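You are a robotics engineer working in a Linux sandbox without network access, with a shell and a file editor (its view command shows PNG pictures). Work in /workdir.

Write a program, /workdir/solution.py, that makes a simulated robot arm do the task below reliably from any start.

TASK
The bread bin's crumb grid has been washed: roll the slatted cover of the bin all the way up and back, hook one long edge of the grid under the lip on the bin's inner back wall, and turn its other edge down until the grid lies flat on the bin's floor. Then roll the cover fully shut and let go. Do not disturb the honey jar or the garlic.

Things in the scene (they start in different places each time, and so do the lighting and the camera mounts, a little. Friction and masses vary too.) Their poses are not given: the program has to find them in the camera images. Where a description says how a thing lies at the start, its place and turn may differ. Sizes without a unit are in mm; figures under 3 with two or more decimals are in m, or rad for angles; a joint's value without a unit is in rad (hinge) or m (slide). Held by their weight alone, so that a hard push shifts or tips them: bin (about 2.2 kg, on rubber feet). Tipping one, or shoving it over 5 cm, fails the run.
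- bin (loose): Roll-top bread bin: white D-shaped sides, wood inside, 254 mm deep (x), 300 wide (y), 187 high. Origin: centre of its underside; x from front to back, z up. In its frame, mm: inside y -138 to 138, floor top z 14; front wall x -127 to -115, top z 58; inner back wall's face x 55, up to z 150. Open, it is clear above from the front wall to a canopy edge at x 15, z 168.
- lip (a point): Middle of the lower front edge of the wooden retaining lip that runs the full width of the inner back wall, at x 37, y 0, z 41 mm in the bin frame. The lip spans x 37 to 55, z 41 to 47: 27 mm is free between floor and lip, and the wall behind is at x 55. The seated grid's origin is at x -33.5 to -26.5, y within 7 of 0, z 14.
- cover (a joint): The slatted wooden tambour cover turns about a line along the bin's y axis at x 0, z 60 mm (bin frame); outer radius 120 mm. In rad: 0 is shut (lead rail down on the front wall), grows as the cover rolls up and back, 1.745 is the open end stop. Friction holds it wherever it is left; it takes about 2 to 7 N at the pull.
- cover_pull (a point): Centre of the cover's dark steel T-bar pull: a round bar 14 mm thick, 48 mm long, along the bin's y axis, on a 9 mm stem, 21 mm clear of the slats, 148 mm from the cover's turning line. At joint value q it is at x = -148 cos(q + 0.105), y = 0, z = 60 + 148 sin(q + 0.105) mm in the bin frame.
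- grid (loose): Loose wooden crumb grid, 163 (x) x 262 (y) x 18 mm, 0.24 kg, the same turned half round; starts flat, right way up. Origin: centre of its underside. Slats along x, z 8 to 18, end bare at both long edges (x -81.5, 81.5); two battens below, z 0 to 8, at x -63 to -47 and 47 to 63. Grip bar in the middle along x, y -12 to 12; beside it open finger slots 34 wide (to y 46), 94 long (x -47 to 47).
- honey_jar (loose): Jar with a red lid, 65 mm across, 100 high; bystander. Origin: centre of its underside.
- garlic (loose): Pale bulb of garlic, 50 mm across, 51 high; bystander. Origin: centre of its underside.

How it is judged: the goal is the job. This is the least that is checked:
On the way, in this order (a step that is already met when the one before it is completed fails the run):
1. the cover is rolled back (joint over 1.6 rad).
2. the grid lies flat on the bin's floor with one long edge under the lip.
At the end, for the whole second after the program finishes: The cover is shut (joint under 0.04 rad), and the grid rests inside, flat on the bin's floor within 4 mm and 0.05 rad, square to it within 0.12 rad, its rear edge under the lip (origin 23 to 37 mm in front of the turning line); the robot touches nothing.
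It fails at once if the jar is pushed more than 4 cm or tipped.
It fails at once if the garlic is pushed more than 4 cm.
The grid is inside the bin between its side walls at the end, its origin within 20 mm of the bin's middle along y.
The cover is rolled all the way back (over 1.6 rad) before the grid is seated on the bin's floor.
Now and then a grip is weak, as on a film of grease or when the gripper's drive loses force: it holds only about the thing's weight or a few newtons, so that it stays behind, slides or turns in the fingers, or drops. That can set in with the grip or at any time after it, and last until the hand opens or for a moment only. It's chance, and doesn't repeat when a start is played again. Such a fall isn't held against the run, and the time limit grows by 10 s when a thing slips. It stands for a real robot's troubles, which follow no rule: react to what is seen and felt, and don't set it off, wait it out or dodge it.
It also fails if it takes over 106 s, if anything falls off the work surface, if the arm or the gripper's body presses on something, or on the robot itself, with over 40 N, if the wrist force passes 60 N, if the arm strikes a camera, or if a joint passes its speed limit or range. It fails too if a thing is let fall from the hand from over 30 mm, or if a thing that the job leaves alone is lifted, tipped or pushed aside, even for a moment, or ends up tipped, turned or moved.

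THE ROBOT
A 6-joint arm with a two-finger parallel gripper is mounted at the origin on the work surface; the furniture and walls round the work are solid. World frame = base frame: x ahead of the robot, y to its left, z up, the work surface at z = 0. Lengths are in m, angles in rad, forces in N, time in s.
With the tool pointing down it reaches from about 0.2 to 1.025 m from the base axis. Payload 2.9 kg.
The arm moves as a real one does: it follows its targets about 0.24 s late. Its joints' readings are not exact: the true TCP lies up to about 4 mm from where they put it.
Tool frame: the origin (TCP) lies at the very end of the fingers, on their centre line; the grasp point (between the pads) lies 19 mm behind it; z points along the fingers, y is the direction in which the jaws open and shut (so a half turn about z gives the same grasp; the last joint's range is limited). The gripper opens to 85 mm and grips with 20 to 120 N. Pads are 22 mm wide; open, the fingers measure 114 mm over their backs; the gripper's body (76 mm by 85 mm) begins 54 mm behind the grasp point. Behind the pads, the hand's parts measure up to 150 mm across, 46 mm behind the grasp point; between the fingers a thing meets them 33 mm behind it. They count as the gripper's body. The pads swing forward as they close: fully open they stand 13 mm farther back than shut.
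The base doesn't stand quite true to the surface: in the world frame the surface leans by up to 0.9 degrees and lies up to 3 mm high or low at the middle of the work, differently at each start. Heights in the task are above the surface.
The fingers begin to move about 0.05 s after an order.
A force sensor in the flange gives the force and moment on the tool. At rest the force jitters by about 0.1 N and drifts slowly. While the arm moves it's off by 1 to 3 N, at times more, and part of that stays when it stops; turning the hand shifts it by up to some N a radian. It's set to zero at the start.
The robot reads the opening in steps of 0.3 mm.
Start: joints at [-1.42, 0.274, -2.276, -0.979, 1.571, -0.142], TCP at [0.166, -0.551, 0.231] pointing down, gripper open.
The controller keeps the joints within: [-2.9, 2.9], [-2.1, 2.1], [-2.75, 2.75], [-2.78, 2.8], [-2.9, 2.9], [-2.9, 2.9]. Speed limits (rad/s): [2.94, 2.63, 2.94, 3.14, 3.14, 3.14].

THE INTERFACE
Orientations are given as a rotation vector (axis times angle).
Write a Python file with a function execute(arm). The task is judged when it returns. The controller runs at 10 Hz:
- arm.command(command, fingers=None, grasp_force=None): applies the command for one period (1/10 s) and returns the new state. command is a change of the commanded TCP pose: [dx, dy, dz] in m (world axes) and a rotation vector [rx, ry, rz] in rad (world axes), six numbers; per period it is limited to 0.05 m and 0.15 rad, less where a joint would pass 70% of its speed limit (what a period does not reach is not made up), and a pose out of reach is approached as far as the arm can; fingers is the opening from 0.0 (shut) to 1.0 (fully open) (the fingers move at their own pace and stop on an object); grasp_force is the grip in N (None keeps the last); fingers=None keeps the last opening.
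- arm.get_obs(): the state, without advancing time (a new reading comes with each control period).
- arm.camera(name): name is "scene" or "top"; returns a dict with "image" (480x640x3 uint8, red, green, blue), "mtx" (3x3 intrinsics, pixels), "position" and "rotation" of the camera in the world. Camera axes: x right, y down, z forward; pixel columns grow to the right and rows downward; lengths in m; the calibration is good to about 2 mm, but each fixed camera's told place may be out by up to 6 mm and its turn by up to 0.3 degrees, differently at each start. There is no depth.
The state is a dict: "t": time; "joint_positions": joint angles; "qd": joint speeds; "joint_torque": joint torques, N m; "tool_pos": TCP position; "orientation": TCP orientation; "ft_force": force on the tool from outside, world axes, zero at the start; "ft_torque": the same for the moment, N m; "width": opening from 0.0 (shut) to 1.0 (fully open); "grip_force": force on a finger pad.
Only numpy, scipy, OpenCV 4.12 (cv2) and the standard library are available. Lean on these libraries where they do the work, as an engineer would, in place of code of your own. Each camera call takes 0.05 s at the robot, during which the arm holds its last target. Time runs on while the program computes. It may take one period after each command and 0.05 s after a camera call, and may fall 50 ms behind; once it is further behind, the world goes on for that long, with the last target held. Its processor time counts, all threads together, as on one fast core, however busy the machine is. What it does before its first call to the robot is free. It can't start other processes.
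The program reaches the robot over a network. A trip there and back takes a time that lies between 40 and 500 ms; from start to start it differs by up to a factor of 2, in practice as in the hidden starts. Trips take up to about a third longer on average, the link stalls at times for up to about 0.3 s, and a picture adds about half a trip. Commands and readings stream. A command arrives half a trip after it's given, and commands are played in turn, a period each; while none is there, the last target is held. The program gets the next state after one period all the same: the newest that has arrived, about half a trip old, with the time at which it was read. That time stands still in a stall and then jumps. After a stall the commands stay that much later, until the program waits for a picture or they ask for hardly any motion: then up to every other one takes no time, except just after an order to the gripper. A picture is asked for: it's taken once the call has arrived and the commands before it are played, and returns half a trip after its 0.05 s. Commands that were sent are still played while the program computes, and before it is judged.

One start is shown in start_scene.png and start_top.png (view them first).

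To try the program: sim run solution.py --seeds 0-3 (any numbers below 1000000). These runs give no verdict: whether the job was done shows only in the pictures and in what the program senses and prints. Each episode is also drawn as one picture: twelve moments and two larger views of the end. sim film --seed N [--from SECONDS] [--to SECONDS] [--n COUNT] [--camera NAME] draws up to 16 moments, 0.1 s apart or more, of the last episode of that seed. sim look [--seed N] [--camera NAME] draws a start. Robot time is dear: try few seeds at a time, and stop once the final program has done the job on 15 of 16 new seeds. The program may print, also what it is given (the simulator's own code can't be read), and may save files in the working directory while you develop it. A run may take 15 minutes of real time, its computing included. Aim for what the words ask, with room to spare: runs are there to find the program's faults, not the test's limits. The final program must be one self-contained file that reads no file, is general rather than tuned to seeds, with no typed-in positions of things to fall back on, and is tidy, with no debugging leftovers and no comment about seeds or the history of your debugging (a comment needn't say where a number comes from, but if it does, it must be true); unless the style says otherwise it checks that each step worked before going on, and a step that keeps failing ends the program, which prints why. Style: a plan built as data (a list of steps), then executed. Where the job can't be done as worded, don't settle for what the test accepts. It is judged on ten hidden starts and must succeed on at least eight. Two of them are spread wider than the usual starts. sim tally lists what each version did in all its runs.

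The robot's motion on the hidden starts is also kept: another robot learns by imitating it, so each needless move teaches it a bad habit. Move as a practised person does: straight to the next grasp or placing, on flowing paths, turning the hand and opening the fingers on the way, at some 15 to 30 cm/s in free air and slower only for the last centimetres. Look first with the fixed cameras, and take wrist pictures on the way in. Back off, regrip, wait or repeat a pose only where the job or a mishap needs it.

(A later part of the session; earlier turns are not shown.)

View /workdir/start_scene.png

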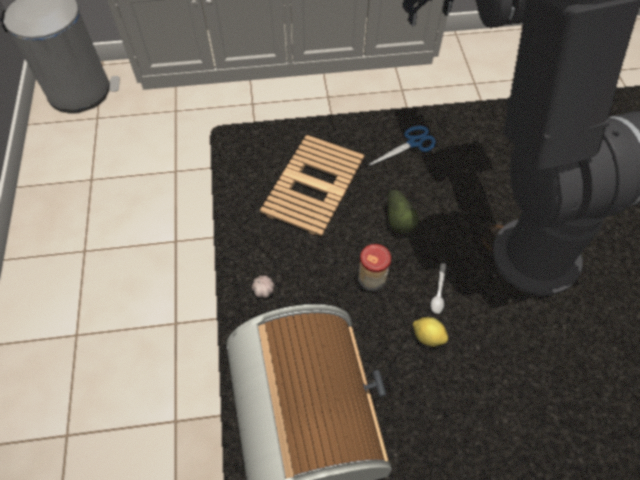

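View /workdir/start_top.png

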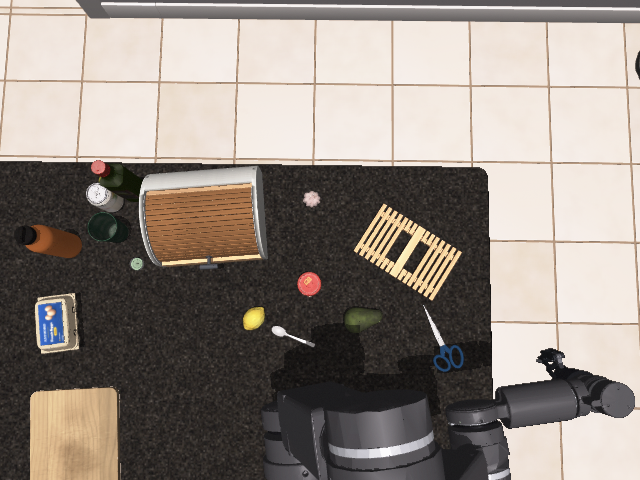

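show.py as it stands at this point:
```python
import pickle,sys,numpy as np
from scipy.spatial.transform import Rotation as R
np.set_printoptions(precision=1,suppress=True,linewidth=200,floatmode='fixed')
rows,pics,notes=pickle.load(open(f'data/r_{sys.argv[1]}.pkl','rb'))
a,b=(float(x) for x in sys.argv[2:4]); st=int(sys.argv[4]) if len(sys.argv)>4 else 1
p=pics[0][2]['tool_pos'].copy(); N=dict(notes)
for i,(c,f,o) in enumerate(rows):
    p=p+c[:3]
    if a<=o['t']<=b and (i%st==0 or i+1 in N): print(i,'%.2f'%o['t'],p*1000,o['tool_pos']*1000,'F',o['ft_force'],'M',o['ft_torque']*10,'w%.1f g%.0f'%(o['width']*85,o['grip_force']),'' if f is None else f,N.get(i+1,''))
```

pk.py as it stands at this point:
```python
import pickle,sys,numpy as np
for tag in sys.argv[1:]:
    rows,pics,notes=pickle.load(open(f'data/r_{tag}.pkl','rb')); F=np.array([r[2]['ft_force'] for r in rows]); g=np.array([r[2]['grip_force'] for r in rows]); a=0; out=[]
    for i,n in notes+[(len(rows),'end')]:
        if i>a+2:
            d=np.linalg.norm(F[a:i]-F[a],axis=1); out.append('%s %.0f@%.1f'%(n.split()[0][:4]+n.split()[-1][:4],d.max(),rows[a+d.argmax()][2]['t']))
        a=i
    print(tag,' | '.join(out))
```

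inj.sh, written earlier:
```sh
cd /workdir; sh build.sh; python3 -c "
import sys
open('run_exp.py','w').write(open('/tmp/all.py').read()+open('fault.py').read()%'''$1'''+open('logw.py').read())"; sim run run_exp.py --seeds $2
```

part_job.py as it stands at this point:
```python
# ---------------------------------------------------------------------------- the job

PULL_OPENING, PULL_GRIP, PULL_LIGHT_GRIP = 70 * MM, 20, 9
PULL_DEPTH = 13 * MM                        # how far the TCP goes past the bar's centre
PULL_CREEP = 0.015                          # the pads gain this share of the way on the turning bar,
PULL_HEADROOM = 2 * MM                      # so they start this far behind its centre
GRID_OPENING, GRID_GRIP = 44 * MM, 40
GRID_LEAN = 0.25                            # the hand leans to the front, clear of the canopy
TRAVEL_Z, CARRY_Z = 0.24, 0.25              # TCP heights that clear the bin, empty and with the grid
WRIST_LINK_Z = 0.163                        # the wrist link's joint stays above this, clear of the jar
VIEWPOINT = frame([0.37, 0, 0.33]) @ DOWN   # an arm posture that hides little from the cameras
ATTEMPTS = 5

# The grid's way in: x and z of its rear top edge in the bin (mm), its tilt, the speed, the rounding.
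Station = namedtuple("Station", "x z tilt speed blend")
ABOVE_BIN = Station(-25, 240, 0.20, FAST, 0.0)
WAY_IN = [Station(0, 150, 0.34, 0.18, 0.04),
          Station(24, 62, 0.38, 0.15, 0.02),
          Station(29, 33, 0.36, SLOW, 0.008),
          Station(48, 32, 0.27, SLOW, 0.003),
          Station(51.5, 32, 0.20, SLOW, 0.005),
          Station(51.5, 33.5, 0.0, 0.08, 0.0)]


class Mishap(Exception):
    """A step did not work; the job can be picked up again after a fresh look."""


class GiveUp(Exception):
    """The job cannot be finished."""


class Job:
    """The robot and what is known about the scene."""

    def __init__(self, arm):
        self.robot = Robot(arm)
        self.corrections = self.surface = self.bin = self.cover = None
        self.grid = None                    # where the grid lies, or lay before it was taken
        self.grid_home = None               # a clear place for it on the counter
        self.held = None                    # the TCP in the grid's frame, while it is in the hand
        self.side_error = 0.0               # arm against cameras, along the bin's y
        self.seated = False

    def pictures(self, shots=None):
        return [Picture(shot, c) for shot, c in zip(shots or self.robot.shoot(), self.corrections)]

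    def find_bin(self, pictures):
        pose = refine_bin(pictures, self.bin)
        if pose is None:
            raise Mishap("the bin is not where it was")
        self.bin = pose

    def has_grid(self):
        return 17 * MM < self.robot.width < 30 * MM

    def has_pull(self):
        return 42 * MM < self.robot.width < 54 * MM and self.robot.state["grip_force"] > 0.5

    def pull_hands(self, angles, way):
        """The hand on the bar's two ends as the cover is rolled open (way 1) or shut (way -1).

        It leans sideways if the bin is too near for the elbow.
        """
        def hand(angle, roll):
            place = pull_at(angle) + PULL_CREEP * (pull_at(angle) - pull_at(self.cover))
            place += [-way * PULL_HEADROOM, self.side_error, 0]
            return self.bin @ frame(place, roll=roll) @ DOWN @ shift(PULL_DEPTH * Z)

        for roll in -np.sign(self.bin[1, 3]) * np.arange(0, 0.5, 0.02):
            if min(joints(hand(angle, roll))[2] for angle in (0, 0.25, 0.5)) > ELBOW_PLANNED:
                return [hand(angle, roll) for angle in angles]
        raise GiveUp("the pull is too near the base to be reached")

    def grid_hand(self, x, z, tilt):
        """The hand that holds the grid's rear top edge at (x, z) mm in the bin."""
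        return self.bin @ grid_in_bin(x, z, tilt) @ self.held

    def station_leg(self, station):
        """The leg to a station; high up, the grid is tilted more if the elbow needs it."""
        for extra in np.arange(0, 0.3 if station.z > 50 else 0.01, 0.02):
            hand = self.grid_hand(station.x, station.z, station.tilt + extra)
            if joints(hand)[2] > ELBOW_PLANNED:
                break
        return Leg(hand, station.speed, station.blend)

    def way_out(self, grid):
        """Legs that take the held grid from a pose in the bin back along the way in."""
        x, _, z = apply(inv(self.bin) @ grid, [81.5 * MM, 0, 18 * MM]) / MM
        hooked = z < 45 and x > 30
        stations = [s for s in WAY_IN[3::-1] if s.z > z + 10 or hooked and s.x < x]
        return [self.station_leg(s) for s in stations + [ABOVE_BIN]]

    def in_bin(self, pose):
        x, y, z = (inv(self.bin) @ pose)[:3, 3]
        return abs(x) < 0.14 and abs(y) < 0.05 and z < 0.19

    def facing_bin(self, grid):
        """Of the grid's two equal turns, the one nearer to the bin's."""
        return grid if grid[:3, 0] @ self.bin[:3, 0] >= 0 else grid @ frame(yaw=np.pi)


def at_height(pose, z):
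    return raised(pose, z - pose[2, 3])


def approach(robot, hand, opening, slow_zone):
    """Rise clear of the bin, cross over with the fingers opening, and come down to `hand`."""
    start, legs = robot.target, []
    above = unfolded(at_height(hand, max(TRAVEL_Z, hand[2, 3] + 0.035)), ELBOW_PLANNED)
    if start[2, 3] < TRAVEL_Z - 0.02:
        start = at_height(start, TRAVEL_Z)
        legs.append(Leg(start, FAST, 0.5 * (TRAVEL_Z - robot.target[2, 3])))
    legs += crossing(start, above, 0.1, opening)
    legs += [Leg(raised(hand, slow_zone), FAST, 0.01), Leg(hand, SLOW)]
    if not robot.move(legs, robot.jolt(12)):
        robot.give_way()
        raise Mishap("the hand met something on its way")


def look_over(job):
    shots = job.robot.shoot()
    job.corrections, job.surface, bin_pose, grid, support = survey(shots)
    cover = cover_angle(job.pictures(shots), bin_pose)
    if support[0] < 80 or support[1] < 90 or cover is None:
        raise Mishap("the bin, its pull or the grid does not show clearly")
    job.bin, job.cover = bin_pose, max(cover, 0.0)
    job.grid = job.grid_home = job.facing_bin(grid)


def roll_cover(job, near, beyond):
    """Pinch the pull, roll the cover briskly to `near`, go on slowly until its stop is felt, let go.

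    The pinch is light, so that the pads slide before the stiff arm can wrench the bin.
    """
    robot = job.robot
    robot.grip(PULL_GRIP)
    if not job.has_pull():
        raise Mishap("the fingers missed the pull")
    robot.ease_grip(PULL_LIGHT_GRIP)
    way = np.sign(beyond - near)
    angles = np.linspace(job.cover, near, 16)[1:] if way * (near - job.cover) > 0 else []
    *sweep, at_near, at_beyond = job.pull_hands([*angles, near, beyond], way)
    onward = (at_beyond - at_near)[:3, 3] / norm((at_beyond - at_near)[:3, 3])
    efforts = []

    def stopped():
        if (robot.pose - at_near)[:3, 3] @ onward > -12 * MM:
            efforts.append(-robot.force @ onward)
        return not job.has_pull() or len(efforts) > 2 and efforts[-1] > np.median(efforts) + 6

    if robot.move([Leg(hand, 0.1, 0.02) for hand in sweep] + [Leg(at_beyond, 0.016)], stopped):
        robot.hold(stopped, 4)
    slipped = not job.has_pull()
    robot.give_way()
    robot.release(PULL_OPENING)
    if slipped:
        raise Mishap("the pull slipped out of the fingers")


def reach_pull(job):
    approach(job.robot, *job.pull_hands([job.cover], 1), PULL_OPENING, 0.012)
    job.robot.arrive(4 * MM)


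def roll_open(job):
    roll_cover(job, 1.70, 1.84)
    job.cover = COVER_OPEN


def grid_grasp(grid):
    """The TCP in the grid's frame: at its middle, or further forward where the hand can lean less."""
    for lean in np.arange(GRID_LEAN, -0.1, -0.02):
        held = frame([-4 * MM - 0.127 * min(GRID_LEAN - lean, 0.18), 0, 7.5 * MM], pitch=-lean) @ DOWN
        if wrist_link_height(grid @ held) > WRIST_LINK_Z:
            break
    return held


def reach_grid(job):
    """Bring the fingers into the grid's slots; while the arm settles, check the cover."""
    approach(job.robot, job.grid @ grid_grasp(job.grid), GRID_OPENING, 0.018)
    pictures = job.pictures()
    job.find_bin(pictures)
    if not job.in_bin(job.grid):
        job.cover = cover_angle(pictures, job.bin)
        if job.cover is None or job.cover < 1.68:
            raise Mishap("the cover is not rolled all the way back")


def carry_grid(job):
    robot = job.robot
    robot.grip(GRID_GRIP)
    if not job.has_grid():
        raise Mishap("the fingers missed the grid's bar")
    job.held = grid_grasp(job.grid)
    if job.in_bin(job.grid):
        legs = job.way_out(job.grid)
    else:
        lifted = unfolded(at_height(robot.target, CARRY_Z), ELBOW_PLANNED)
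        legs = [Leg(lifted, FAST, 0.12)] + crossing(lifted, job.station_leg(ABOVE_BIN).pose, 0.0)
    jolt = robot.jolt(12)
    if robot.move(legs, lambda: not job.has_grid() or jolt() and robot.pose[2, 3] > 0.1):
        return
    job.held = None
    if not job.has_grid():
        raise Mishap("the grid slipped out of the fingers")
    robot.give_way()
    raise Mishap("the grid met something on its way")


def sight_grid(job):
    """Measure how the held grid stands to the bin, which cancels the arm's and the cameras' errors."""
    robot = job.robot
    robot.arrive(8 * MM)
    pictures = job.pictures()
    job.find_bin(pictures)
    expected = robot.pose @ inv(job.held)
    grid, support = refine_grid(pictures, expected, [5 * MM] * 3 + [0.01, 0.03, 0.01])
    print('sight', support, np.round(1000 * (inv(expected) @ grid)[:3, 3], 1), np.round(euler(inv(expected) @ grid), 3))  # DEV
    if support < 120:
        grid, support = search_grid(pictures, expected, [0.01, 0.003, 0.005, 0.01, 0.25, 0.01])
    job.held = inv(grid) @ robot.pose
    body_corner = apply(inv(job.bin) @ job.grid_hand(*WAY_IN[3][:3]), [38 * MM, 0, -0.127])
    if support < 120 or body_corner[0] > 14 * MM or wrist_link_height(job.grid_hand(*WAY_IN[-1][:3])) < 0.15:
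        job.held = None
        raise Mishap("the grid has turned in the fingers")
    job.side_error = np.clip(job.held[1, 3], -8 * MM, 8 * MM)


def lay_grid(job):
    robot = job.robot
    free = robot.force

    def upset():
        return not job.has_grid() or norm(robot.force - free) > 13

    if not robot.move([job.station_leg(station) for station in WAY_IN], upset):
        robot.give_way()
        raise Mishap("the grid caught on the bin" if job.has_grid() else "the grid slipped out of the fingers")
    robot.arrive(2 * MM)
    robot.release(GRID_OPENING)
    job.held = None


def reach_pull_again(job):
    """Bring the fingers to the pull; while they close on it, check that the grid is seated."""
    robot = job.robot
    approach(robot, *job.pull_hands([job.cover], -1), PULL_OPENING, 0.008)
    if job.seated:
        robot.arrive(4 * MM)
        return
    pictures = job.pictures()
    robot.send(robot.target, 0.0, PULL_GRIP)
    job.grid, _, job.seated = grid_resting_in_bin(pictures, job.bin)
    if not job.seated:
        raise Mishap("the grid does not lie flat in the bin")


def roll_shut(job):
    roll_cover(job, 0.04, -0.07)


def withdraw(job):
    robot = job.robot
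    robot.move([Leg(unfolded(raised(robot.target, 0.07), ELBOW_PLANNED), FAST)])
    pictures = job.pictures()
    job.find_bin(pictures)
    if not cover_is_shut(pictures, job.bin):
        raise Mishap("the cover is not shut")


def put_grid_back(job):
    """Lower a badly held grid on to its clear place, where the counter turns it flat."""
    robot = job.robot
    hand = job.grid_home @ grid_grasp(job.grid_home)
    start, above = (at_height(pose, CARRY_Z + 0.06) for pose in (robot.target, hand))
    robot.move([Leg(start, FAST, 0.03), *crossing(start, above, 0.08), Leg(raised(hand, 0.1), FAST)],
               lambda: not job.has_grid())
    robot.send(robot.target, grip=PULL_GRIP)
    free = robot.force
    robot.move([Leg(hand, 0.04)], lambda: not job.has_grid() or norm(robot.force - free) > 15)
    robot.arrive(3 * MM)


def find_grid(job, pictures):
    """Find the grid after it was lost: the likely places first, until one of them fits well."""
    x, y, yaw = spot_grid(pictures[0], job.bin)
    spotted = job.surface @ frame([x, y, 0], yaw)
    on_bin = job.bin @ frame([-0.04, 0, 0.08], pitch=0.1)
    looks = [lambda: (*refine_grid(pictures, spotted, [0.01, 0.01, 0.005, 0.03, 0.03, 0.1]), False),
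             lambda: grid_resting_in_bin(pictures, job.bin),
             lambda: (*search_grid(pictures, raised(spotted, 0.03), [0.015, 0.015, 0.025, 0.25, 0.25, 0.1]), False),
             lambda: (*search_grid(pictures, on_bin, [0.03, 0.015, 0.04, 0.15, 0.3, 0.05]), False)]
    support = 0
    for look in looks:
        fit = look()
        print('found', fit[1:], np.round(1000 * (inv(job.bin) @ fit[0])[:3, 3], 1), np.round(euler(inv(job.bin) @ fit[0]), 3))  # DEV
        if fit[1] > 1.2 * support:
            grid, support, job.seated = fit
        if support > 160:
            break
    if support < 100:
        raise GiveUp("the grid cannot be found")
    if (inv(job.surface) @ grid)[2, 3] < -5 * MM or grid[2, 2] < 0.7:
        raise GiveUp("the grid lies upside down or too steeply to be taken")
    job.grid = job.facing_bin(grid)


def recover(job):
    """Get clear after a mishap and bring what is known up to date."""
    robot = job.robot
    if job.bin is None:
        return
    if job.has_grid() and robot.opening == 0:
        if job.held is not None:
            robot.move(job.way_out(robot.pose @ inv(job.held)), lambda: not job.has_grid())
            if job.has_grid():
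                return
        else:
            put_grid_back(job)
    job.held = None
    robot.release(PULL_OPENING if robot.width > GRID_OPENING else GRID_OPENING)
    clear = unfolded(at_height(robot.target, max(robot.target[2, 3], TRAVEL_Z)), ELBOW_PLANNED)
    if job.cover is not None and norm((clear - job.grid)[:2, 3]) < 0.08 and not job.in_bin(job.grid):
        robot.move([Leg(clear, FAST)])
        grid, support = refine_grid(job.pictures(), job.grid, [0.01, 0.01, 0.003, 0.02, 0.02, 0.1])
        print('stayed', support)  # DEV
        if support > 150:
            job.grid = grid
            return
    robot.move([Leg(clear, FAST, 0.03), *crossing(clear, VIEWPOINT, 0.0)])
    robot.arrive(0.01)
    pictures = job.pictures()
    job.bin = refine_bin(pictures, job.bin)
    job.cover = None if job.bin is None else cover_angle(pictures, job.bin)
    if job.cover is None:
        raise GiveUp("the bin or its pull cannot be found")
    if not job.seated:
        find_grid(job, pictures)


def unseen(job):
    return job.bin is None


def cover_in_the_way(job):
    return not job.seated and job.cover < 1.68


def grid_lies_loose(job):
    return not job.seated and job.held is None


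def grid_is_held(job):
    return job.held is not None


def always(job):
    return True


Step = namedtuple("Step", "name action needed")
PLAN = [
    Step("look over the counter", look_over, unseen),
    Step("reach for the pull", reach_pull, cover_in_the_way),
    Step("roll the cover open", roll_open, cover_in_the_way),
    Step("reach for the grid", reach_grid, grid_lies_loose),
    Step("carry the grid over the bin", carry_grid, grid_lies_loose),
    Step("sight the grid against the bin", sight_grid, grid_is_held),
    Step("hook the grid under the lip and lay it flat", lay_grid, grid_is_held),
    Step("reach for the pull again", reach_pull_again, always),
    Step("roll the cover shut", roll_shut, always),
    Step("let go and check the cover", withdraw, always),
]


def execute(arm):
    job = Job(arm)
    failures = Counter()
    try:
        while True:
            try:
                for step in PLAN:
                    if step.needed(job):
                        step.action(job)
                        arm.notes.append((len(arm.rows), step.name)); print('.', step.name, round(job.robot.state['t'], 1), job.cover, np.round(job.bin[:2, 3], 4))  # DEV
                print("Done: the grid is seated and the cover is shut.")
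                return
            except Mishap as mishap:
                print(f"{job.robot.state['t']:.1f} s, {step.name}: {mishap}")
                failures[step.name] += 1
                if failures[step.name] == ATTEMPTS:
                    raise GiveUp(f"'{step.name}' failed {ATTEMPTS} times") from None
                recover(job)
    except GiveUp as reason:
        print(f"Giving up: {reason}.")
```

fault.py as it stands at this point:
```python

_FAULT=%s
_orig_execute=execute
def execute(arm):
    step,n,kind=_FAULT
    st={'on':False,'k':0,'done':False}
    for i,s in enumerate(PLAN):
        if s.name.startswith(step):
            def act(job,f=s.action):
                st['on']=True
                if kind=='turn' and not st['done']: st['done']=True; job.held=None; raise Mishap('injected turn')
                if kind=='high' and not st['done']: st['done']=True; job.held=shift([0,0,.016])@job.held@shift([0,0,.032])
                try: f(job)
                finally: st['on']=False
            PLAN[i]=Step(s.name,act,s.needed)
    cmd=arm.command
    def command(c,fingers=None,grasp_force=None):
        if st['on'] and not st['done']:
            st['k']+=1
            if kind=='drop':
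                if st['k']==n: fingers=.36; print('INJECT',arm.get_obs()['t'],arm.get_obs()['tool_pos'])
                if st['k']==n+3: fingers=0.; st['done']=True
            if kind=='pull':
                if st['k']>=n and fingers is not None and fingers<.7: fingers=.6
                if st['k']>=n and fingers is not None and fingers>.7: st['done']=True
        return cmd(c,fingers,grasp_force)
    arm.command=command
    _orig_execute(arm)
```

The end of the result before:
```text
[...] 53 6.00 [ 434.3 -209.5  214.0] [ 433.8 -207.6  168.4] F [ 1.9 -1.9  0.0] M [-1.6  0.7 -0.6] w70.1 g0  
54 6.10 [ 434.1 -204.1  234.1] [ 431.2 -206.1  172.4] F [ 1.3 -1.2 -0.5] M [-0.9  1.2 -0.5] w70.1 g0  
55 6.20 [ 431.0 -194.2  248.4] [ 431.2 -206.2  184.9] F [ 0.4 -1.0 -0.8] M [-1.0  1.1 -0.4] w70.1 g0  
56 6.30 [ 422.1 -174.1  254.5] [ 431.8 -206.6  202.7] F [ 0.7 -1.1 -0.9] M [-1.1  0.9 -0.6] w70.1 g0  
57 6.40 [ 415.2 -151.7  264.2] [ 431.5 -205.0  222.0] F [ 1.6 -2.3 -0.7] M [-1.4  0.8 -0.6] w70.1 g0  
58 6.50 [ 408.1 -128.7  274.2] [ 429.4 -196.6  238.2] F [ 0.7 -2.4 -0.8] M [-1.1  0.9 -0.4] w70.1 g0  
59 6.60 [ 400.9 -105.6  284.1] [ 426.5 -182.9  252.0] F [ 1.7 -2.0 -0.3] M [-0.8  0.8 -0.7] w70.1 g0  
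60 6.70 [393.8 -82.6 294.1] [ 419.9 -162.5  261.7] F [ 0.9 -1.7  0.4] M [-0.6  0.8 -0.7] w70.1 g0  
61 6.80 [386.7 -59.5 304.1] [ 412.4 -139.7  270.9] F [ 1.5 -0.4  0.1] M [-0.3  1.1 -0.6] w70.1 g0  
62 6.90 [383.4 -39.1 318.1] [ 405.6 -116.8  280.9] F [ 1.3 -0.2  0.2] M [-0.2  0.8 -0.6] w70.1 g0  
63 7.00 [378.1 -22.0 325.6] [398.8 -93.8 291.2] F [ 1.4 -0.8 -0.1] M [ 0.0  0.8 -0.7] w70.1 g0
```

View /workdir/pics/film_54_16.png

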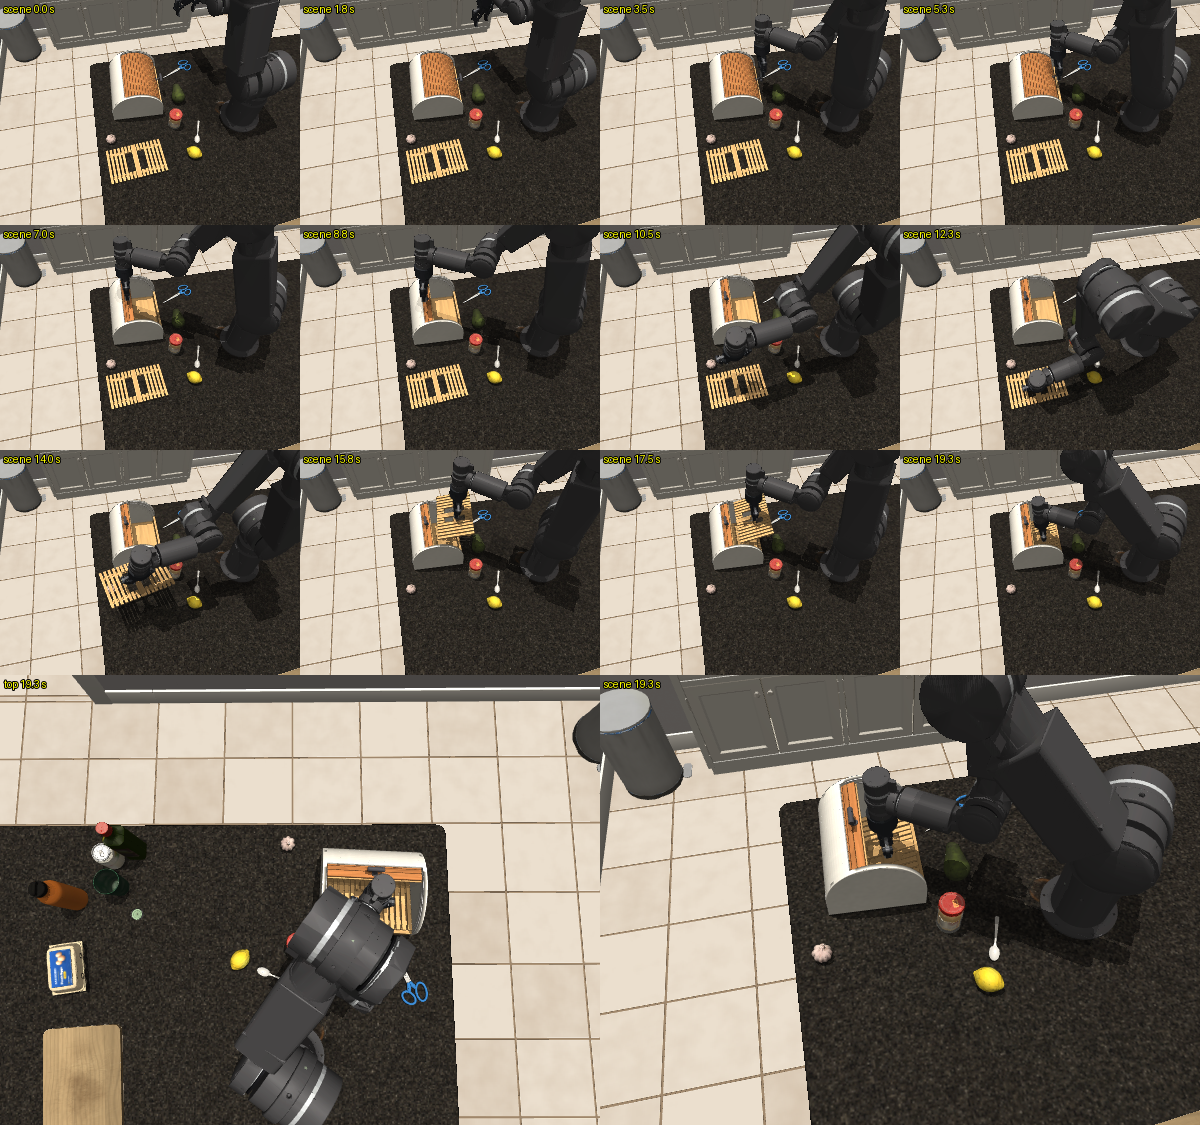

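```bash
cd /workdir; python3 show.py 2888911 23.5 26.3; python3 show.py 2888911 28 34 2; python3 show.py 3344288 19 24 2
```

```text
211 23.57 [ 481.3 -214.9   49.6] [ 477.7 -214.6   59.5] F [ 1.4 -1.1 -2.5] M [ 0.6 -0.6 -0.6] w22.6 g45  
212 23.67 [ 484.1 -214.9   48.3] [ 479.5 -214.7   56.0] F [ 1.4 -1.4 -2.6] M [ 0.4 -0.6 -0.6] w22.6 g45  
213 23.77 [ 487.8 -215.6   47.4] [ 482.0 -214.9   53.6] F [ 1.4 -1.5 -2.8] M [ 0.5 -0.2 -0.6] w22.6 g45  
214 23.87 [ 492.1 -216.7   46.7] [ 484.9 -215.3   52.0] F [ 1.2 -1.1 -2.5] M [ 0.6 -0.2 -0.6] w22.6 g45  
215 23.97 [ 493.1 -216.2   45.0] [ 487.4 -215.6   50.7] F [ 1.0 -1.3 -2.1] M [ 0.8 -0.2 -0.5] w22.6 g45  
216 24.07 [ 494.1 -216.4   43.6] [ 489.1 -215.9   49.1] F [ 0.9 -1.0 -2.5] M [ 0.5  0.1 -0.6] w22.6 g45  
217 24.17 [ 494.8 -216.5   42.3] [ 491.4 -216.6   47.7] F [ 0.9 -1.2 -2.4] M [ 0.6  0.0 -0.6] w22.6 g45  
218 24.27 [ 495.5 -216.6   40.9] [ 493.3 -216.9   46.5] F [ 0.9 -1.7 -2.1] M [ 0.7  0.1 -0.6] w22.6 g45  
219 24.37 [ 496.0 -216.7   39.5] [ 494.6 -217.1   45.1] F [ 1.3 -1.5 -2.1] M [ 0.4  0.5 -0.8] w22.6 g45  
220 24.47 [ 496.2 -216.7   37.5] [ 495.4 -217.2   43.7] F [ 0.7 -1.6 -1.0] M [ 0.2  0.8 -0.9] w22.6 g45  
221 24.57 [ 496.3 -216.7   35.5] [ 496.3 -217.3   42.3] F [ 0.6 -1.4 -0.2] M [-0.1  0.9 -0.7] w22.6 g45  
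222 24.67 [ 496.3 -216.8   33.4] [ 497.2 -217.6   41.3] F [ 1.2 -1.2 -0.8] M [ 0.4  1.0 -0.6] w22.6 g45  
223 24.77 [ 496.4 -216.8   31.3] [ 497.7 -217.7   39.8] F [ 1.0 -1.0 -0.8] M [ 0.4  1.5 -0.6] w22.6 g45  
224 24.87 [ 496.5 -216.8   29.2] [ 497.8 -217.7   37.7] F [-0.2 -0.9  1.2] M [ 0.2  1.3 -0.8] w22.6 g46  
225 24.97 [ 496.6 -216.9   27.1] [ 497.8 -217.8   35.5] F [-0.1 -0.5  2.2] M [ 0.2  1.0 -0.7] w22.6 g46  
226 25.07 [ 497.5 -217.5   25.4] [ 497.9 -217.8   33.4] F [-1.2 -1.4  3.4] M [ 0.3  0.4 -0.5] w22.6 g46  
227 25.17 [ 498.8 -218.4   25.0] [ 498.0 -217.9   31.3] F [-0.8 -0.3  4.3] M [ 0.5  0.0 -0.5] w22.6 g46  
228 25.27 [ 498.6 -218.1   24.9] [ 498.2 -218.0   29.3] F [-1.3 -0.5  5.6] M [ 1.0 -0.6 -0.2] w22.6 g46  
229 25.37 [ 498.4 -217.9   24.9] [ 497.9 -217.9   26.7] F [-0.0 -2.7  5.7] M [-2.4 -3.5 -1.2] w22.6 g46  
230 25.47 [ 498.3 -217.7   24.8] [ 497.6 -217.8   25.3] F [-6.8  0.8 22.4] M [ 4.1  2.1 -1.1] w22.6 g48  
231 25.57 [ 498.2 -217.6   24.8] [ 497.7 -217.8   25.3] F [-4.4 -0.1 17.5] M [ 2.6  1.8 -1.4] w22.6 g48 0.5176470588235293 
232 25.67 [ 498.2 -217.5   24.8] [ 497.7 -217.7   25.0] F [ 1.1 -0.9  0.5] M [ 0.9  2.1 -0.5] w27.2 g0  hook the grid under the lip and lay it flat
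233 25.77 [ 497.9 -217.3   31.4] [ 497.7 -217.5   24.9] F [ 0.9 -1.3  0.2] M [ 1.0  2.2 -0.4] w42.1 g0  
234 25.87 [ 497.9 -217.3   38.8] [ 497.8 -217.5   25.0] F [ 1.2 -1.0  0.4] M [ 0.8  2.3 -0.6] w43.9 g0  
235 25.97 [ 497.8 -217.2   52.4] [ 497.8 -217.5   25.0] F [ 0.9 -1.1  0.2] M [ 0.9  2.3 -0.4] w43.9 g0  
236 26.07 [ 497.7 -217.1   72.2] [ 497.5 -217.3   27.3] F [ 1.1 -1.0 -0.5] M [ 1.0  2.3 -0.6] w43.9 g0  
237 26.17 [ 497.6 -217.0   97.5] [ 496.8 -216.8   34.6] F [ 2.1 -1.8 -0.5] M [ 1.1  2.5 -0.6] w43.9 g0  
238 26.27 [ 497.4 -216.9  124.7] [ 497.1 -217.0   48.2] F [ 1.1 -1.0  0.0] M [ 1.1  2.4 -0.6] w43.9 g0  
255 28.39 [ 571.4 -223.6  190.9] [ 570.9 -222.6  190.6] F [ 1.0 -1.3  0.1] M [-0.3  0.6 -0.5] w70.1 g0 0.0 reach for the pull again
256 28.87 [ 571.4 -223.6  190.9] [ 571.9 -221.6  190.8] F [-12.1   6.9  18.7] M [22.2 22.6  5.0] w47.8 g18  
258 29.07 [ 568.7 -226.6  198.1] [ 571.9 -221.6  190.8] F [-12.1   6.8  18.7] M [22.3 22.6  5.0] w47.8 g18 0.5638615511778481 
260 29.27 [ 550.2 -225.0  201.0] [ 571.8 -221.6  190.8] F [-9.6  5.6 21.7] M [20.9 18.9  4.3] w47.8 g18 0.5642144923543186 
262 29.47 [ 530.6 -222.5  201.8] [ 564.0 -220.4  192.9] F [ 6.9 -2.0 -1.2] M [ -0.5 -11.8   1.5] w48.0 g12 0.5645674335307893 
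264 29.67 [ 511.1 -220.0  200.1] [ 546.0 -218.3  195.8] F [ 7.7 -0.5 -2.4] M [  1.8 -11.2   0.7] w48.0 g11 0.5648751735361142 
266 29.87 [ 492.0 -217.5  195.8] [ 527.0 -216.0  196.3] F [7.7 1.5 0.8] M [  4.2 -11.2   0.2] w48.0 g10 0.5650962891547077 
268 30.07 [ 473.6 -215.1  189.1] [ 508.0 -213.7  194.4] F [7.0 2.5 4.0] M [  7.4 -10.1   0.3] w48.0 g10 0.5652938828100135 
270 30.27 [ 455.0 -212.0  174.6] [ 489.5 -211.4  189.9] F [5.0 4.1 8.9] M [12.2 -7.1  1.1] w48.0 g10 0.5654851108575527 
272 30.47 [ 438.9 -209.9  163.4] [ 471.6 -209.1  182.3] F [ 0.5  6.4 15.6] M [17.8 -1.0  2.5] w48.0 g11 0.5657220331440912 
274 30.67 [ 424.4 -208.0  150.2] [ 454.3 -207.1  173.4] F [ 2.0  6.5 10.0] M [16.3 -2.2  2.2] w48.0 g10 0.5658884513420176 
276 30.87 [ 411.7 -206.4  135.2] [ 438.5 -205.1  161.2] F [-3.7  9.8 14.9] M [22.9  7.8  4.2] w48.3 g11 0.566084142616913 
278 31.07 [ 401.0 -205.1  118.7] [ 424.2 -203.3  147.0] F [-4.3  8.5 12.9] M [21.5  8.6  4.2] w48.3 g10 0.5662840493461623 
280 31.27 [ 392.7 -204.1  100.9] [ 412.0 -201.9  131.4] F [-4.4  9.5 10.5] M [20.8  9.7  4.7] w48.3 g10 0.5664456176999696 
282 31.47 [ 386.7 -203.4   82.1] [ 401.9 -200.7  114.3] F [-3.6  8.3  7.6] M [18.6  7.1  3.8] w48.3 g10 0.5665608129476758 
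284 31.67 [ 383.6 -203.1   66.4] [ 394.1 -199.8   96.1] F [-3.7  7.8  6.6] M [17.9  8.2  4.3] w48.3 g9 0.5666459377450059 
286 31.87 [ 383.2 -203.1   63.0] [ 388.7 -199.1   77.5] F [1.0 4.8 3.2] M [9.8 0.1 2.1] w48.3 g9 0.5667032224907553 
288 32.07 [ 382.8 -203.0   59.9] [ 386.2 -199.0   66.5] F [5.9 9.5 2.3] M [18.4 -8.4 -0.4] w48.3 g10 0.5666916511917773 
290 32.27 [ 383.0 -203.4   56.8] [ 385.7 -199.1   63.0] F [ 3.0 10.3  2.8] M [20.7 -3.7  1.2] w48.3 g10 0.5667765754387618 
292 32.47 [ 383.7 -204.3   53.9] [ 385.4 -199.1   59.8] F [ 0.7 10.9  2.4] M [21.4  0.3  2.3] w48.3 g10 0.5668658348376219 
294 32.67 [ 384.7 -205.4   51.0] [ 385.3 -199.2   57.0] F [-4.5 17.0 23.3] M [41.2  7.9  3.8] w48.3 g12 0.566944966933127 
296 32.87 [ 386.3 -200.2   59.9] [ 385.2 -199.6   54.4] F [ 1.2 -0.6  0.3] M [-0.1  0.8 -0.4] w52.9 g0  roll the cover shut
298 33.07 [ 385.8 -199.7   69.8] [ 384.4 -199.5   54.5] F [ 0.9 -1.4 -0.4] M [-0.3  0.9 -0.6] w70.1 g0  
300 33.27 [ 389.4 -203.0  104.2] [ 385.3 -200.4   61.3] F [ 0.9 -1.2 -0.4] M [-0.6  0.9 -0.5] w70.1 g0  
302 33.47 [ 389.4 -202.9  127.4] [ 385.2 -200.0   79.5] F [ 0.9 -1.3 -1.1] M [-0.5  0.8 -0.5] w70.1 g0  
303 33.57 [ 389.3 -202.9  130.3] [ 385.2 -199.9   95.1] F [ 0.5 -1.2 -1.3] M [-0.5  1.0 -0.5] w70.1 g0  let go and check the cover
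180 19.12 [566.1 328.2 109.4] [566.0 328.0 168.9] F [ 1.0 -3.1 -2.7] M [-0.1  2.6  1.1] w22.9 g40  
182 19.32 [565.9 327.6 107.5] [565.1 327.8 128.8] F [ 0.9 -4.1 -1.9] M [0.1 2.6 1.0] w22.9 g40  
184 19.52 [565.8 327.2 101.5] [564.3 327.0 111.9] F [ 0.7 -3.9 -2.5] M [-0.1  2.7  0.9] w22.9 g40  
186 19.72 [565.8 327.0  93.9] [566.2 327.8 108.7] F [ 0.7 -3.7 -2.3] M [0.0 2.4 1.0] w22.9 g40  
188 19.92 [565.8 326.9  86.1] [565.6 327.5 100.1] F [ 0.2 -3.8 -2.0] M [0.0 2.5 1.1] w22.9 g40  
190 20.12 [565.8 326.9  78.3] [565.5 327.2  91.6] F [ 0.4 -4.0 -2.4] M [0.1 2.4 1.1] w22.9 g40  
192 20.32 [565.8 326.9  70.4] [565.5 327.2  84.0] F [ 0.7 -3.4 -2.6] M [0.1 2.5 0.9] w22.9 g40  
194 20.52 [565.8 326.9  62.5] [565.5 327.2  76.1] F [ 1.3 -3.8 -2.2] M [-0.0  2.5  1.1] w22.9 g40  
196 20.72 [565.8 326.9  54.6] [565.5 327.2  68.2] F [ 1.0 -4.2 -2.4] M [-0.0  2.5  1.1] w22.9 g40  
198 20.92 [565.8 326.9  46.7] [565.5 327.2  60.3] F [ 1.2 -3.7 -2.5] M [0.0 2.5 1.1] w22.9 g40  
200 21.12 [565.8 326.9  38.8] [565.9 326.5  52.5] F [ 0.8 -3.8 -2.2] M [0.1 2.5 0.9] w22.9 g40  
202 21.32 [565.8 326.9  30.9] [566.0 326.3  44.6] F [ 1.2 -3.2 -2.2] M [0.0 2.6 0.9] w22.9 g40  
204 21.51 [565.8 326.9  23.0] [566.0 326.3  37.0] F [ 0.9 -3.9 -2.5] M [0.2 2.5 0.9] w22.9 g40  
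206 21.51 [565.8 326.9  15.1] [566.0 326.3  37.0] F [ 0.9 -3.9 -2.5] M [0.2 2.5 0.9] w22.9 g40  
208 21.92 [565.8 326.9   8.6] [565.7 326.2  23.7] F [ 0.9 -3.6 -2.4] M [0.1 2.5 1.0] w22.9 g40  
210 22.12 [565.8 326.9   8.6] [566.3 326.5  21.4] F [ 1.2 -4.0 -2.2] M [0.0 2.4 1.0] w22.9 g40  
212 22.32 [565.8 326.9   8.6] [565.9 326.3  13.2] F [ 1.3 -3.8 -2.2] M [0.0 2.5 1.0] w22.9 g40  
214 22.52 [565.8 326.9   8.6] [565.6 326.2   9.1] F [ 0.7 -3.6 -1.6] M [0.1 2.4 1.1] w22.9 g40 0.5176470588235293 
216 22.72 [564.0 326.1  15.2] [566.1 326.4   9.5] F [ 0.9 -3.6 -0.4] M [-0.1  1.5  1.2] w40.8 g0  
218 22.92 [564.8 326.4  37.1] [566.0 326.7   9.5] F [ 1.0 -3.5 -0.4] M [-0.0  1.4  1.0] w43.9 g0  
220 23.07 [564.6 326.3  84.1] [565.7 326.5  13.6] F [ 1.2 -2.9 -2.2] M [-0.1  1.4  1.0] w43.9 g0  
222 23.32 [564.3 326.2 139.6] [565.2 326.3  50.3] F [ 0.6 -4.4 -1.6] M [-0.0  1.4  1.0] w43.9 g0  
224 23.52 [568.0 327.9 197.1] [565.9 326.6  89.4] F [ 0.2 -4.0 -0.8] M [-0.1  1.3  1.0] w43.9 g0  
226 23.72 [567.8 327.8 232.9] [565.9 326.6 138.4] F [ 0.7 -4.3 -0.8] M [-0.2  1.4  0.9] w43.9 g0  
228 23.92 [567.3 327.6 243.7] [565.3 326.3 190.6] F [-0.6 -4.1 -0.8] M [-0.2  1.3  1.0] w43.9 g0
```

```bash
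cd /workdir; python3 - <<'E'
s=open('part_job.py').read()
s=s.replace("GRID_OPENING, GRID_GRIP = 44 * MM, 40\n","GRID_OPENING, GRID_GRIP = 44 * MM, 22       # gentle: a jammed grid slides before the wrist is overloaded\n")
s=s.replace("Station(51.5, 32, 0.20, SLOW, 0.005)","Station(51.5, 33, 0.20, SLOW, 0.005)").replace("Station(51.5, 33.5, 0.0, 0.08, 0.0)","Station(51.5, 35.5, 0.0, 0.08, 0.0)")
s=s.replace('''        raise Mishap("the grid caught on the bin" if job.has_grid() else "the grid slipped out of the fingers")
''','''        if not job.has_grid():
            raise Mishap("the grid slipped out of the fingers")
        if euler(inv(job.bin) @ robot.pose @ inv(job.held))[1] > 0.08:      # nearly flat, it met the floor
            raise Mishap("the grid caught on the bin")
''').replace("> 0.08:      # nearly flat, it met the floor","> 0.08:      # any flatter, it has met the floor")
s=s.replace("    robot.send(robot.target, grip=PULL_GRIP)\n","")
open('part_job.py','w').write(s)
s=open('fault.py').read()
s=s.replace("shift([0,0,.016])@job.held@shift([0,0,.032])","shift([0,0,-.012])@job.held")
open('fault.py','w').write(s)
E
sh inj.sh '("hook",0,"high")' 16 | grep -v '^    \. '; sim run run_dev.py --seeds 12,17,18 | grep -v '^    \. '
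```

```text
seed 16: stopped at 19.21 s: the force at the wrist passed 60 N (19.21 s, 0.28 s of it while the program computed)
  peaks (forces smoothed over 0.04 s; joint_speed as a share of its limit): {'wrist_N': 60.06, 'joint_speed': 0.38}
  printed:
    sight 216 [0.6 4.3 1.1] [-0.001  0.01   0.016]
    18.9 s, hook the grid under the lip and lay it flat: the grid caught on the bin
    TAG 2991378
seed 16 drawn, picture: /workdir/pics/film_55_16.png
1 run
seed 12: ran (33.72 s, 0.77 s of it while the program computed)
  peaks (forces smoothed over 0.04 s; joint_speed as a share of its limit): {'wrist_N': 43.37, 'joint_speed': 0.42}
  printed:
    12.6 s, carry the grid over the bin: the grid slipped out of the fingers
    stayed 240
    sight 205 [-0.6  4.7  0.9] [-0.001  0.004  0.003]
    ways [108, 77, 66, 53, 62, 57, 51, 45, 44]
    shut 0.14799476 3.3146528089716024e-05
    Done: the grid is seated and the cover is shut.
    TAG 2888911
seed 17: ran (33.55 s, 0.62 s of it while the program computed)
  peaks (forces smoothed over 0.04 s; joint_speed as a share of its limit): {'wrist_N': 24.38, 'joint_speed': 0.4}
  printed:
    sight 194 [ 0.5  2.  -1.3] [-0.001  0.001 -0.006]
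    ways [102, 51, 56, 40, 41, 34, 32, 36, 28]
    shut 0.14746195 0.007508045966351593
    Done: the grid is seated and the cover is shut.
    TAG 3144193
seed 18: ran (31.8 s, 0.66 s of it while the program computed)
  peaks (forces smoothed over 0.04 s; joint_speed as a share of its limit): {'wrist_N': 26.49, 'joint_speed': 0.46}
  printed:
    sight 184 [ 1.7  4.3 -2. ] [-0.003  0.006  0.006]
    ways [115, 83, 74, 70, 81, 59, 54, 48, 46]
    shut 0.12853599 0.003584799099405023
    Done: the grid is seated and the cover is shut.
    TAG 2751405
seed 12 drawn, picture: /workdir/pics/film_58_12.png
seed 17 drawn, picture: /workdir/pics/film_58_17.png
seed 18 drawn, picture: /workdir/pics/film_58_18.png
3 run
```

```bash
cd /workdir; python3 show.py 2991378 18.5 20; python3 pk.py 2888911 3144193 2751405; python3 show.py 2888911 3 9;  python3 show.py 2888911 31 33
```

```text
165 18.55 [ 444.6 -239.0   48.2] [ 440.9 -238.0   65.7] F [ 4.2  3.1 -2.8] M [ 1.5 -3.1  0.0] w23.1 g24  
166 18.65 [ 445.9 -239.5   44.2] [ 442.5 -238.6   62.1] F [ 4.6  3.3 -2.4] M [ 1.4 -2.9 -0.0] w23.1 g24  
167 18.75 [ 447.9 -240.2   41.3] [ 443.5 -239.1   57.7] F [ 3.7  2.9 -3.2] M [ 1.5 -3.0  0.1] w23.1 g24  
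168 18.85 [ 450.3 -241.0   39.8] [ 444.0 -239.5   52.9] F [ 3.4  2.8 -1.8] M [ 3.2 -2.8  0.4] w23.1 g24  
169 18.95 [ 453.2 -241.0   38.4] [ 446.2 -241.0   50.0] F [ 1.5 10.4 47.8] M [15.8  9.4 -3.4] w23.1 g30  
170 19.04 [ 442.5 -239.2   55.5] [ 447.3 -241.4   46.4] F [1.9 3.2 2.0] M [ 0.8 -1.6 -0.5] w23.1 g25  
2888911 reacpull 2@2.4 | rollopen 18@4.2 | reacgrid 2@9.6 | reacgrid 4@11.5 | carrbin 4@17.2 | hookflat 2@24.1 | reacagai 2@26.2 | rollshut 40@31.2 | letcove 1@31.8
3144193 reacpull 4@5.2 | rollopen 19@9.9 | reacgrid 2@12.4 | carrbin 4@16.0 | sighbin 2@18.2 | hookflat 2@23.4 | reacagai 2@24.8 | rollshut 21@30.7 | letcove 1@31.4
2751405 reacpull 4@3.8 | rollopen 20@8.4 | reacgrid 3@11.6 | carrbin 27@13.4 | sighbin 1@16.8 | hookflat 2@18.1 | reacagai 2@23.7 | rollshut 26@26.6 | letcove 1@29.7
23 3.03 [ 391.7 -198.0  161.9] [ 380.6 -222.9  229.2] F [ 1.3 -1.6 -0.6] M [-0.2  0.7 -0.6] w70.1 g0  
24 3.13 [ 391.6 -197.9  141.8] [ 387.6 -211.7  215.9] F [ 1.6 -1.1 -0.1] M [-0.2  0.9 -0.5] w70.1 g0  
25 3.23 [ 391.5 -197.8  127.6] [ 392.1 -205.4  198.6] F [ 1.4 -1.6 -0.2] M [-0.5  0.6 -0.4] w70.1 g0  
26 3.33 [ 391.4 -197.7  119.1] [ 393.6 -202.1  177.4] F [ 1.2 -1.1 -0.4] M [-0.7  0.6 -0.5] w70.1 g0  
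27 3.43 [ 391.4 -197.7  114.2] [ 393.1 -199.9  156.4] F [ 1.3 -1.3 -0.8] M [-0.8  0.8 -0.5] w70.1 g0  
28 3.53 [ 391.6 -198.0  110.1] [ 392.3 -198.5  139.8] F [ 0.9 -1.0 -0.5] M [-0.9  0.9 -0.5] w70.1 g0  
29 3.63 [ 391.8 -198.2  108.0] [ 392.0 -197.9  128.7] F [ 1.3 -1.7 -0.5] M [-1.1  1.0 -0.4] w70.1 g0  
30 3.73 [ 392.0 -198.4  108.7] [ 392.3 -198.1  122.1] F [ 1.0 -1.4 -0.7] M [-1.0  1.1 -0.5] w70.1 g0  
31 3.83 [ 392.2 -198.6  109.1] [ 392.7 -198.4  117.6] F [ 0.7 -0.9 -0.7] M [-0.9  0.9 -0.5] w70.1 g0  
32 3.93 [ 392.3 -198.7  109.5] [ 392.7 -198.4  113.9] F [ 0.9 -0.8 -0.6] M [-0.9  0.7 -0.5] w70.1 g0  reach for the pull
33 4.03 [ 392.4 -198.8  109.7] [ 392.7 -198.4  111.7] F [ 0.7 -1.1 -0.4] M [-0.9  0.8 -0.3] w70.1 g0 0.0 
34 4.13 [ 392.4 -198.9  109.9] [ 392.9 -198.6  111.1] F [ 0.8 -1.2 -0.6] M [-0.9  0.6 -0.3] w65.5 g0  
35 4.23 [ 392.5 -198.9  110.0] [ 393.0 -198.9  111.1] F [ -4.4 -17.6   3.3] M [-30.6  10.3  -0.8] w50.8 g8  
36 4.33 [ 392.5 -198.9  110.0] [ 393.1 -198.8  111.1] F [0.6 0.4 2.4] M [ 1.0  2.1 -2.1] w47.5 g20  
37 4.43 [ 398.4 -203.4  118.2] [ 393.0 -198.7  110.9] F [-0.1 -0.8  2.8] M [-1.1  3.2 -1.9] w47.5 g20 0.5608404738944758 
38 4.53 [ 402.3 -203.8  125.9] [ 393.0 -198.7  110.8] F [-0.8 -1.6  2.7] M [-2.9  4.2 -1.6] w47.5 g20 0.5610169444827111 
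39 4.63 [ 407.3 -204.3  134.6] [ 392.9 -198.6  110.7] F [ 1.4 -4.3  2.1] M [-8.1  0.6 -2.6] w47.5 g20 0.5611934150709464 
40 4.73 [ 412.9 -204.9  142.9] [ 392.6 -198.3  111.3] F [ 7.6  0.0 -9.4] M [-6.6 -8.9 -4.8] w47.2 g22 0.5613698856591817 
41 4.83 [ 418.9 -205.5  150.8] [ 395.4 -199.6  117.0] F [-1.5  3.8 -4.5] M [ 3.8  5.9 -0.8] w47.8 g15 0.561546356247417 
42 4.93 [ 425.5 -206.2  158.3] [ 400.1 -201.1  125.3] F [-1.6  3.7 -4.8] M [ 3.2  7.7 -3.1] w47.8 g14 0.5617228268356523 
43 5.03 [ 432.5 -207.0  165.3] [ 405.8 -202.4  133.9] F [-2.1  3.6 -4.2] M [ 5.0  8.1 -2.0] w47.8 g14 0.5618992974238877 
44 5.13 [ 439.9 -207.9  171.9] [ 411.8 -203.2  141.8] F [-3.1  4.4 -3.5] M [ 8.0  8.8 -1.5] w47.8 g14 0.5620757680121229 
45 5.23 [ 447.8 -208.8  177.9] [ 418.3 -204.0  149.3] F [-2.7  5.4 -3.0] M [ 8.7  8.3 -1.3] w47.8 g14 0.5622522386003582 
46 5.33 [ 456.0 -209.7  183.4] [ 425.2 -204.8  156.3] F [-3.1  5.2 -3.1] M [ 9.8  9.0 -0.6] w47.8 g14 0.5624287091885936 
47 5.43 [ 464.5 -210.7  188.3] [ 432.5 -205.7  162.9] F [-2.7  5.4 -2.6] M [10.3  7.3 -0.6] w47.8 g13 0.5626051797768289 
48 5.53 [ 473.2 -211.7  191.8] [ 440.3 -206.7  169.0] F [-2.6  6.1 -2.3] M [11.8  8.8 -1.1] w47.8 g13 0.5627816503650641 
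49 5.63 [ 481.4 -212.0  190.7] [ 448.4 -207.7  174.6] F [-2.5  6.9 -2.3] M [12.3  8.2 -1.1] w47.8 g13 0.5629581209532994 
50 5.73 [ 490.7 -213.2  193.8] [ 456.8 -208.8  179.5] F [-3.9  7.0  0.3] M [14.3  9.7  0.1] w48.0 g13 0.5631345915415348 
51 5.83 [ 500.2 -214.4  196.1] [ 465.7 -209.9  183.8] F [-3.8  8.1  5.1] M [18.8 10.2  0.6] w48.0 g13 0.5633110621297701 
52 5.93 [ 509.9 -215.6  197.9] [ 474.6 -211.2  188.2] F [  3.0  -0.4 -14.2] M [-5.4  0.3 -3.1] w48.0 g12 0.5634875327180053 
53 6.03 [ 519.6 -216.9  199.0] [ 484.1 -212.8  192.1] F [  1.4   0.5 -12.9] M [-3.0  1.8 -2.4] w48.0 g12 0.5636640033062407 
54 6.13 [ 529.4 -218.1  199.4] [ 495.0 -214.6  195.1] F [  0.2   1.3 -11.3] M [ 0.3  3.3 -2.3] w48.0 g12 0.563840473894476 
55 6.23 [ 539.2 -219.4  199.2] [ 505.9 -216.0  197.3] F [-1.0  1.1 -9.0] M [ 0.3  5.3 -2.4] w48.0 g12 0.5640169444827113 
56 6.33 [ 548.9 -220.7  198.3] [ 516.0 -217.2  198.6] F [-1.0  0.2 -8.7] M [-0.2  6.3 -2.1] w48.0 g11 0.5641934150709467 
57 6.43 [ 558.6 -221.9  196.8] [ 525.9 -218.4  199.2] F [-1.7 -0.2 -8.6] M [-1.3  7.5 -1.6] w48.0 g11 0.5643591606244962 
58 6.53 [ 564.8 -222.7  195.3] [ 535.7 -219.6  199.2] F [-2.5 -0.0 -9.0] M [-1.5  7.6 -1.8] w48.0 g11 0.5645112653465473 
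59 6.63 [ 566.6 -223.0  194.8] [ 545.5 -220.8  198.5] F [-2.3 -0.2 -7.9] M [-1.3  8.5 -1.4] w48.0 g11 0.5646478727382412 
60 6.73 [ 568.1 -223.2  194.4] [ 554.5 -222.0  197.3] F [-2.1  0.5 -7.0] M [-1.1  8.8 -1.0] w48.0 g11 0.5647720493218119 
61 6.83 [ 569.6 -223.4  194.0] [ 561.1 -222.8  196.1] F [-2.2  0.2 -6.8] M [-0.8  8.3 -1.5] w48.0 g10 0.5648867998024637 
62 6.93 [ 571.1 -223.6  193.6] [ 564.6 -223.2  195.2] F [-2.5 -0.1 -6.7] M [-2.3  9.3 -1.7] w48.0 g10 0.5649924057805881 
63 7.03 [ 572.6 -223.8  193.1] [ 566.6 -223.4  194.8] F [-2.8 -1.2 -8.9] M [-4.2 10.8 -1.1] w48.0 g10 0.5650903320578609 
64 7.13 [ 574.1 -224.0  192.7] [ 568.4 -223.7  194.7] F [-8.6  1.4  4.3] M [ 5.6 18.3  1.6] w48.0 g10 0.5651789020643155 
65 7.23 [ 567.2 -226.9  199.9] [ 570.7 -224.1  195.1] F [-9.7  2.3  9.8] M [ 9.8 19.5  2.9] w48.0 g11 0.823529411764706 
66 7.33 [ 567.6 -225.9  198.3] [ 572.8 -224.3  195.3] F [ 1.1 -1.6  0.5] M [-0.8  0.3 -0.4] w52.6 g0  roll the cover open
67 7.43 [ 571.6 -227.8  203.7] [ 573.2 -224.6  195.4] F [ 1.0 -1.5 -0.0] M [-0.7  0.7 -0.4] w67.0 g0  
68 7.53 [ 570.6 -226.5  210.5] [ 572.9 -224.3  195.2] F [ 1.0 -1.3 -0.5] M [-0.7  0.8 -0.4] w70.1 g0  
69 7.63 [ 570.3 -225.2  223.8] [ 572.7 -224.6  197.6] F [ 1.2 -1.5  0.1] M [-0.7  0.7 -0.5] w70.1 g0  
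70 7.73 [ 571.0 -219.4  236.5] [ 571.3 -224.6  201.2] F [ 1.2 -1.6 -0.4] M [-1.0  0.9 -0.5] w70.1 g0  
71 7.83 [ 567.9 -206.9  238.5] [ 568.4 -223.3  206.5] F [ 0.9 -1.6 -1.2] M [-0.9  1.2 -0.4] w70.1 g0 0.5176470588235293 
72 7.93 [ 570.5 -191.3  240.3] [ 568.1 -223.1  218.0] F [ 1.5 -0.9 -0.7] M [-0.9  1.0 -0.5] w65.5 g0  
73 8.03 [ 572.2 -169.3  240.3] [ 569.6 -221.8  231.7] F [ 1.3 -2.4 -0.1] M [-1.4  0.7 -0.4] w50.8 g0  
74 8.13 [ 574.1 -143.7  240.3] [ 572.4 -213.4  241.3] F [ 1.0 -2.4  0.5] M [-1.2  0.7 -0.5] w43.9 g0  
75 8.23 [ 576.0 -118.1  240.3] [ 573.0 -197.0  242.8] F [ 2.0 -0.9 -0.4] M [-1.2  0.8 -0.5] w43.9 g0  
76 8.33 [577.8 -92.4 239.3] [ 572.8 -175.1  240.6] F [ 1.1 -2.3 -1.4] M [-0.7  1.1 -0.5] w43.9 g0  
77 8.43 [579.0 -66.5 234.1] [ 574.0 -151.2  239.7] F [ 1.6 -2.0  0.1] M [-0.5  1.1 -0.5] w43.9 g0  
78 8.53 [580.9 -41.0 234.1] [ 576.1 -126.6  239.9] F [ 1.0 -1.8 -0.8] M [-0.4  1.0 -0.5] w43.9 g0  
79 8.63 [582.8 -15.4 234.2] [ 578.0 -101.4  239.6] F [ 1.6 -1.4 -0.3] M [-0.2  1.4 -0.6] w43.9 g0  
80 8.73 [584.7  10.2 234.2] [580.0 -75.9 240.7] F [ 1.3 -0.9  0.1] M [-0.3  1.4 -0.5] w43.9 g0  
81 8.83 [586.7  35.8 234.2] [582.0 -50.4 241.5] F [ 1.9 -1.3 -0.0] M [-0.1  1.2 -0.5] w43.9 g0  
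82 8.93 [588.6  61.4 234.2] [583.8 -24.8 241.1] F [ 1.5 -2.6  0.2] M [ 0.0  1.6 -0.5] w43.9 g0  
277 31.01 [ 379.4 -209.3   50.0] [ 380.6 -202.8   55.2] F [-5.5 15.5 20.0] M [36.9  9.1  4.7] w48.5 g10 0.5680923861435511 
278 31.11 [ 381.9 -204.0   58.7] [ 380.9 -202.9   54.1] F [-1.3 22.1 31.5] M [54.4  1.6  3.4] w48.5 g14 0.823529411764706 
279 31.21 [ 381.5 -203.6   57.8] [ 380.6 -203.1   52.8] F [ 1.3 -0.6  0.4] M [-0.2  0.8 -0.6] w53.2 g0  roll the cover shut
280 31.31 [ 381.2 -203.4   59.8] [ 380.1 -203.1   52.1] F [ 1.3 -1.3 -0.2] M [-0.6  0.7 -0.5] w67.3 g0  
281 31.41 [ 381.0 -203.2   67.9] [ 379.9 -202.9   52.8] F [ 0.8 -1.2 -0.2] M [-0.6  0.9 -0.5] w70.1 g0  
282 31.51 [ 381.0 -203.1   82.1] [ 380.4 -203.3   55.5] F [ 0.9 -1.4 -0.5] M [-0.7  0.8 -0.3] w70.1 g0  
283 31.61 [ 384.6 -206.6  102.2] [ 380.6 -203.5   59.2] F [ 0.8 -1.6 -0.1] M [-0.6  0.8 -0.6] w70.1 g0  
284 31.71 [ 384.6 -206.6  116.7] [ 380.6 -203.5   66.1] F [ 1.5 -2.0 -1.0] M [-0.6  0.9 -0.5] w70.1 g0  
285 31.81 [ 384.6 -206.5  125.4] [ 380.2 -203.2   77.5] F [ 1.5 -2.1 -1.2] M [-0.9  0.9 -0.5] w70.1 g0  
286 31.91 [ 384.6 -206.5  128.4] [ 380.2 -203.1   93.0] F [ 1.1 -1.6  0.3] M [-0.3  0.9 -0.6] w70.1 g0  let go and check the cover
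```

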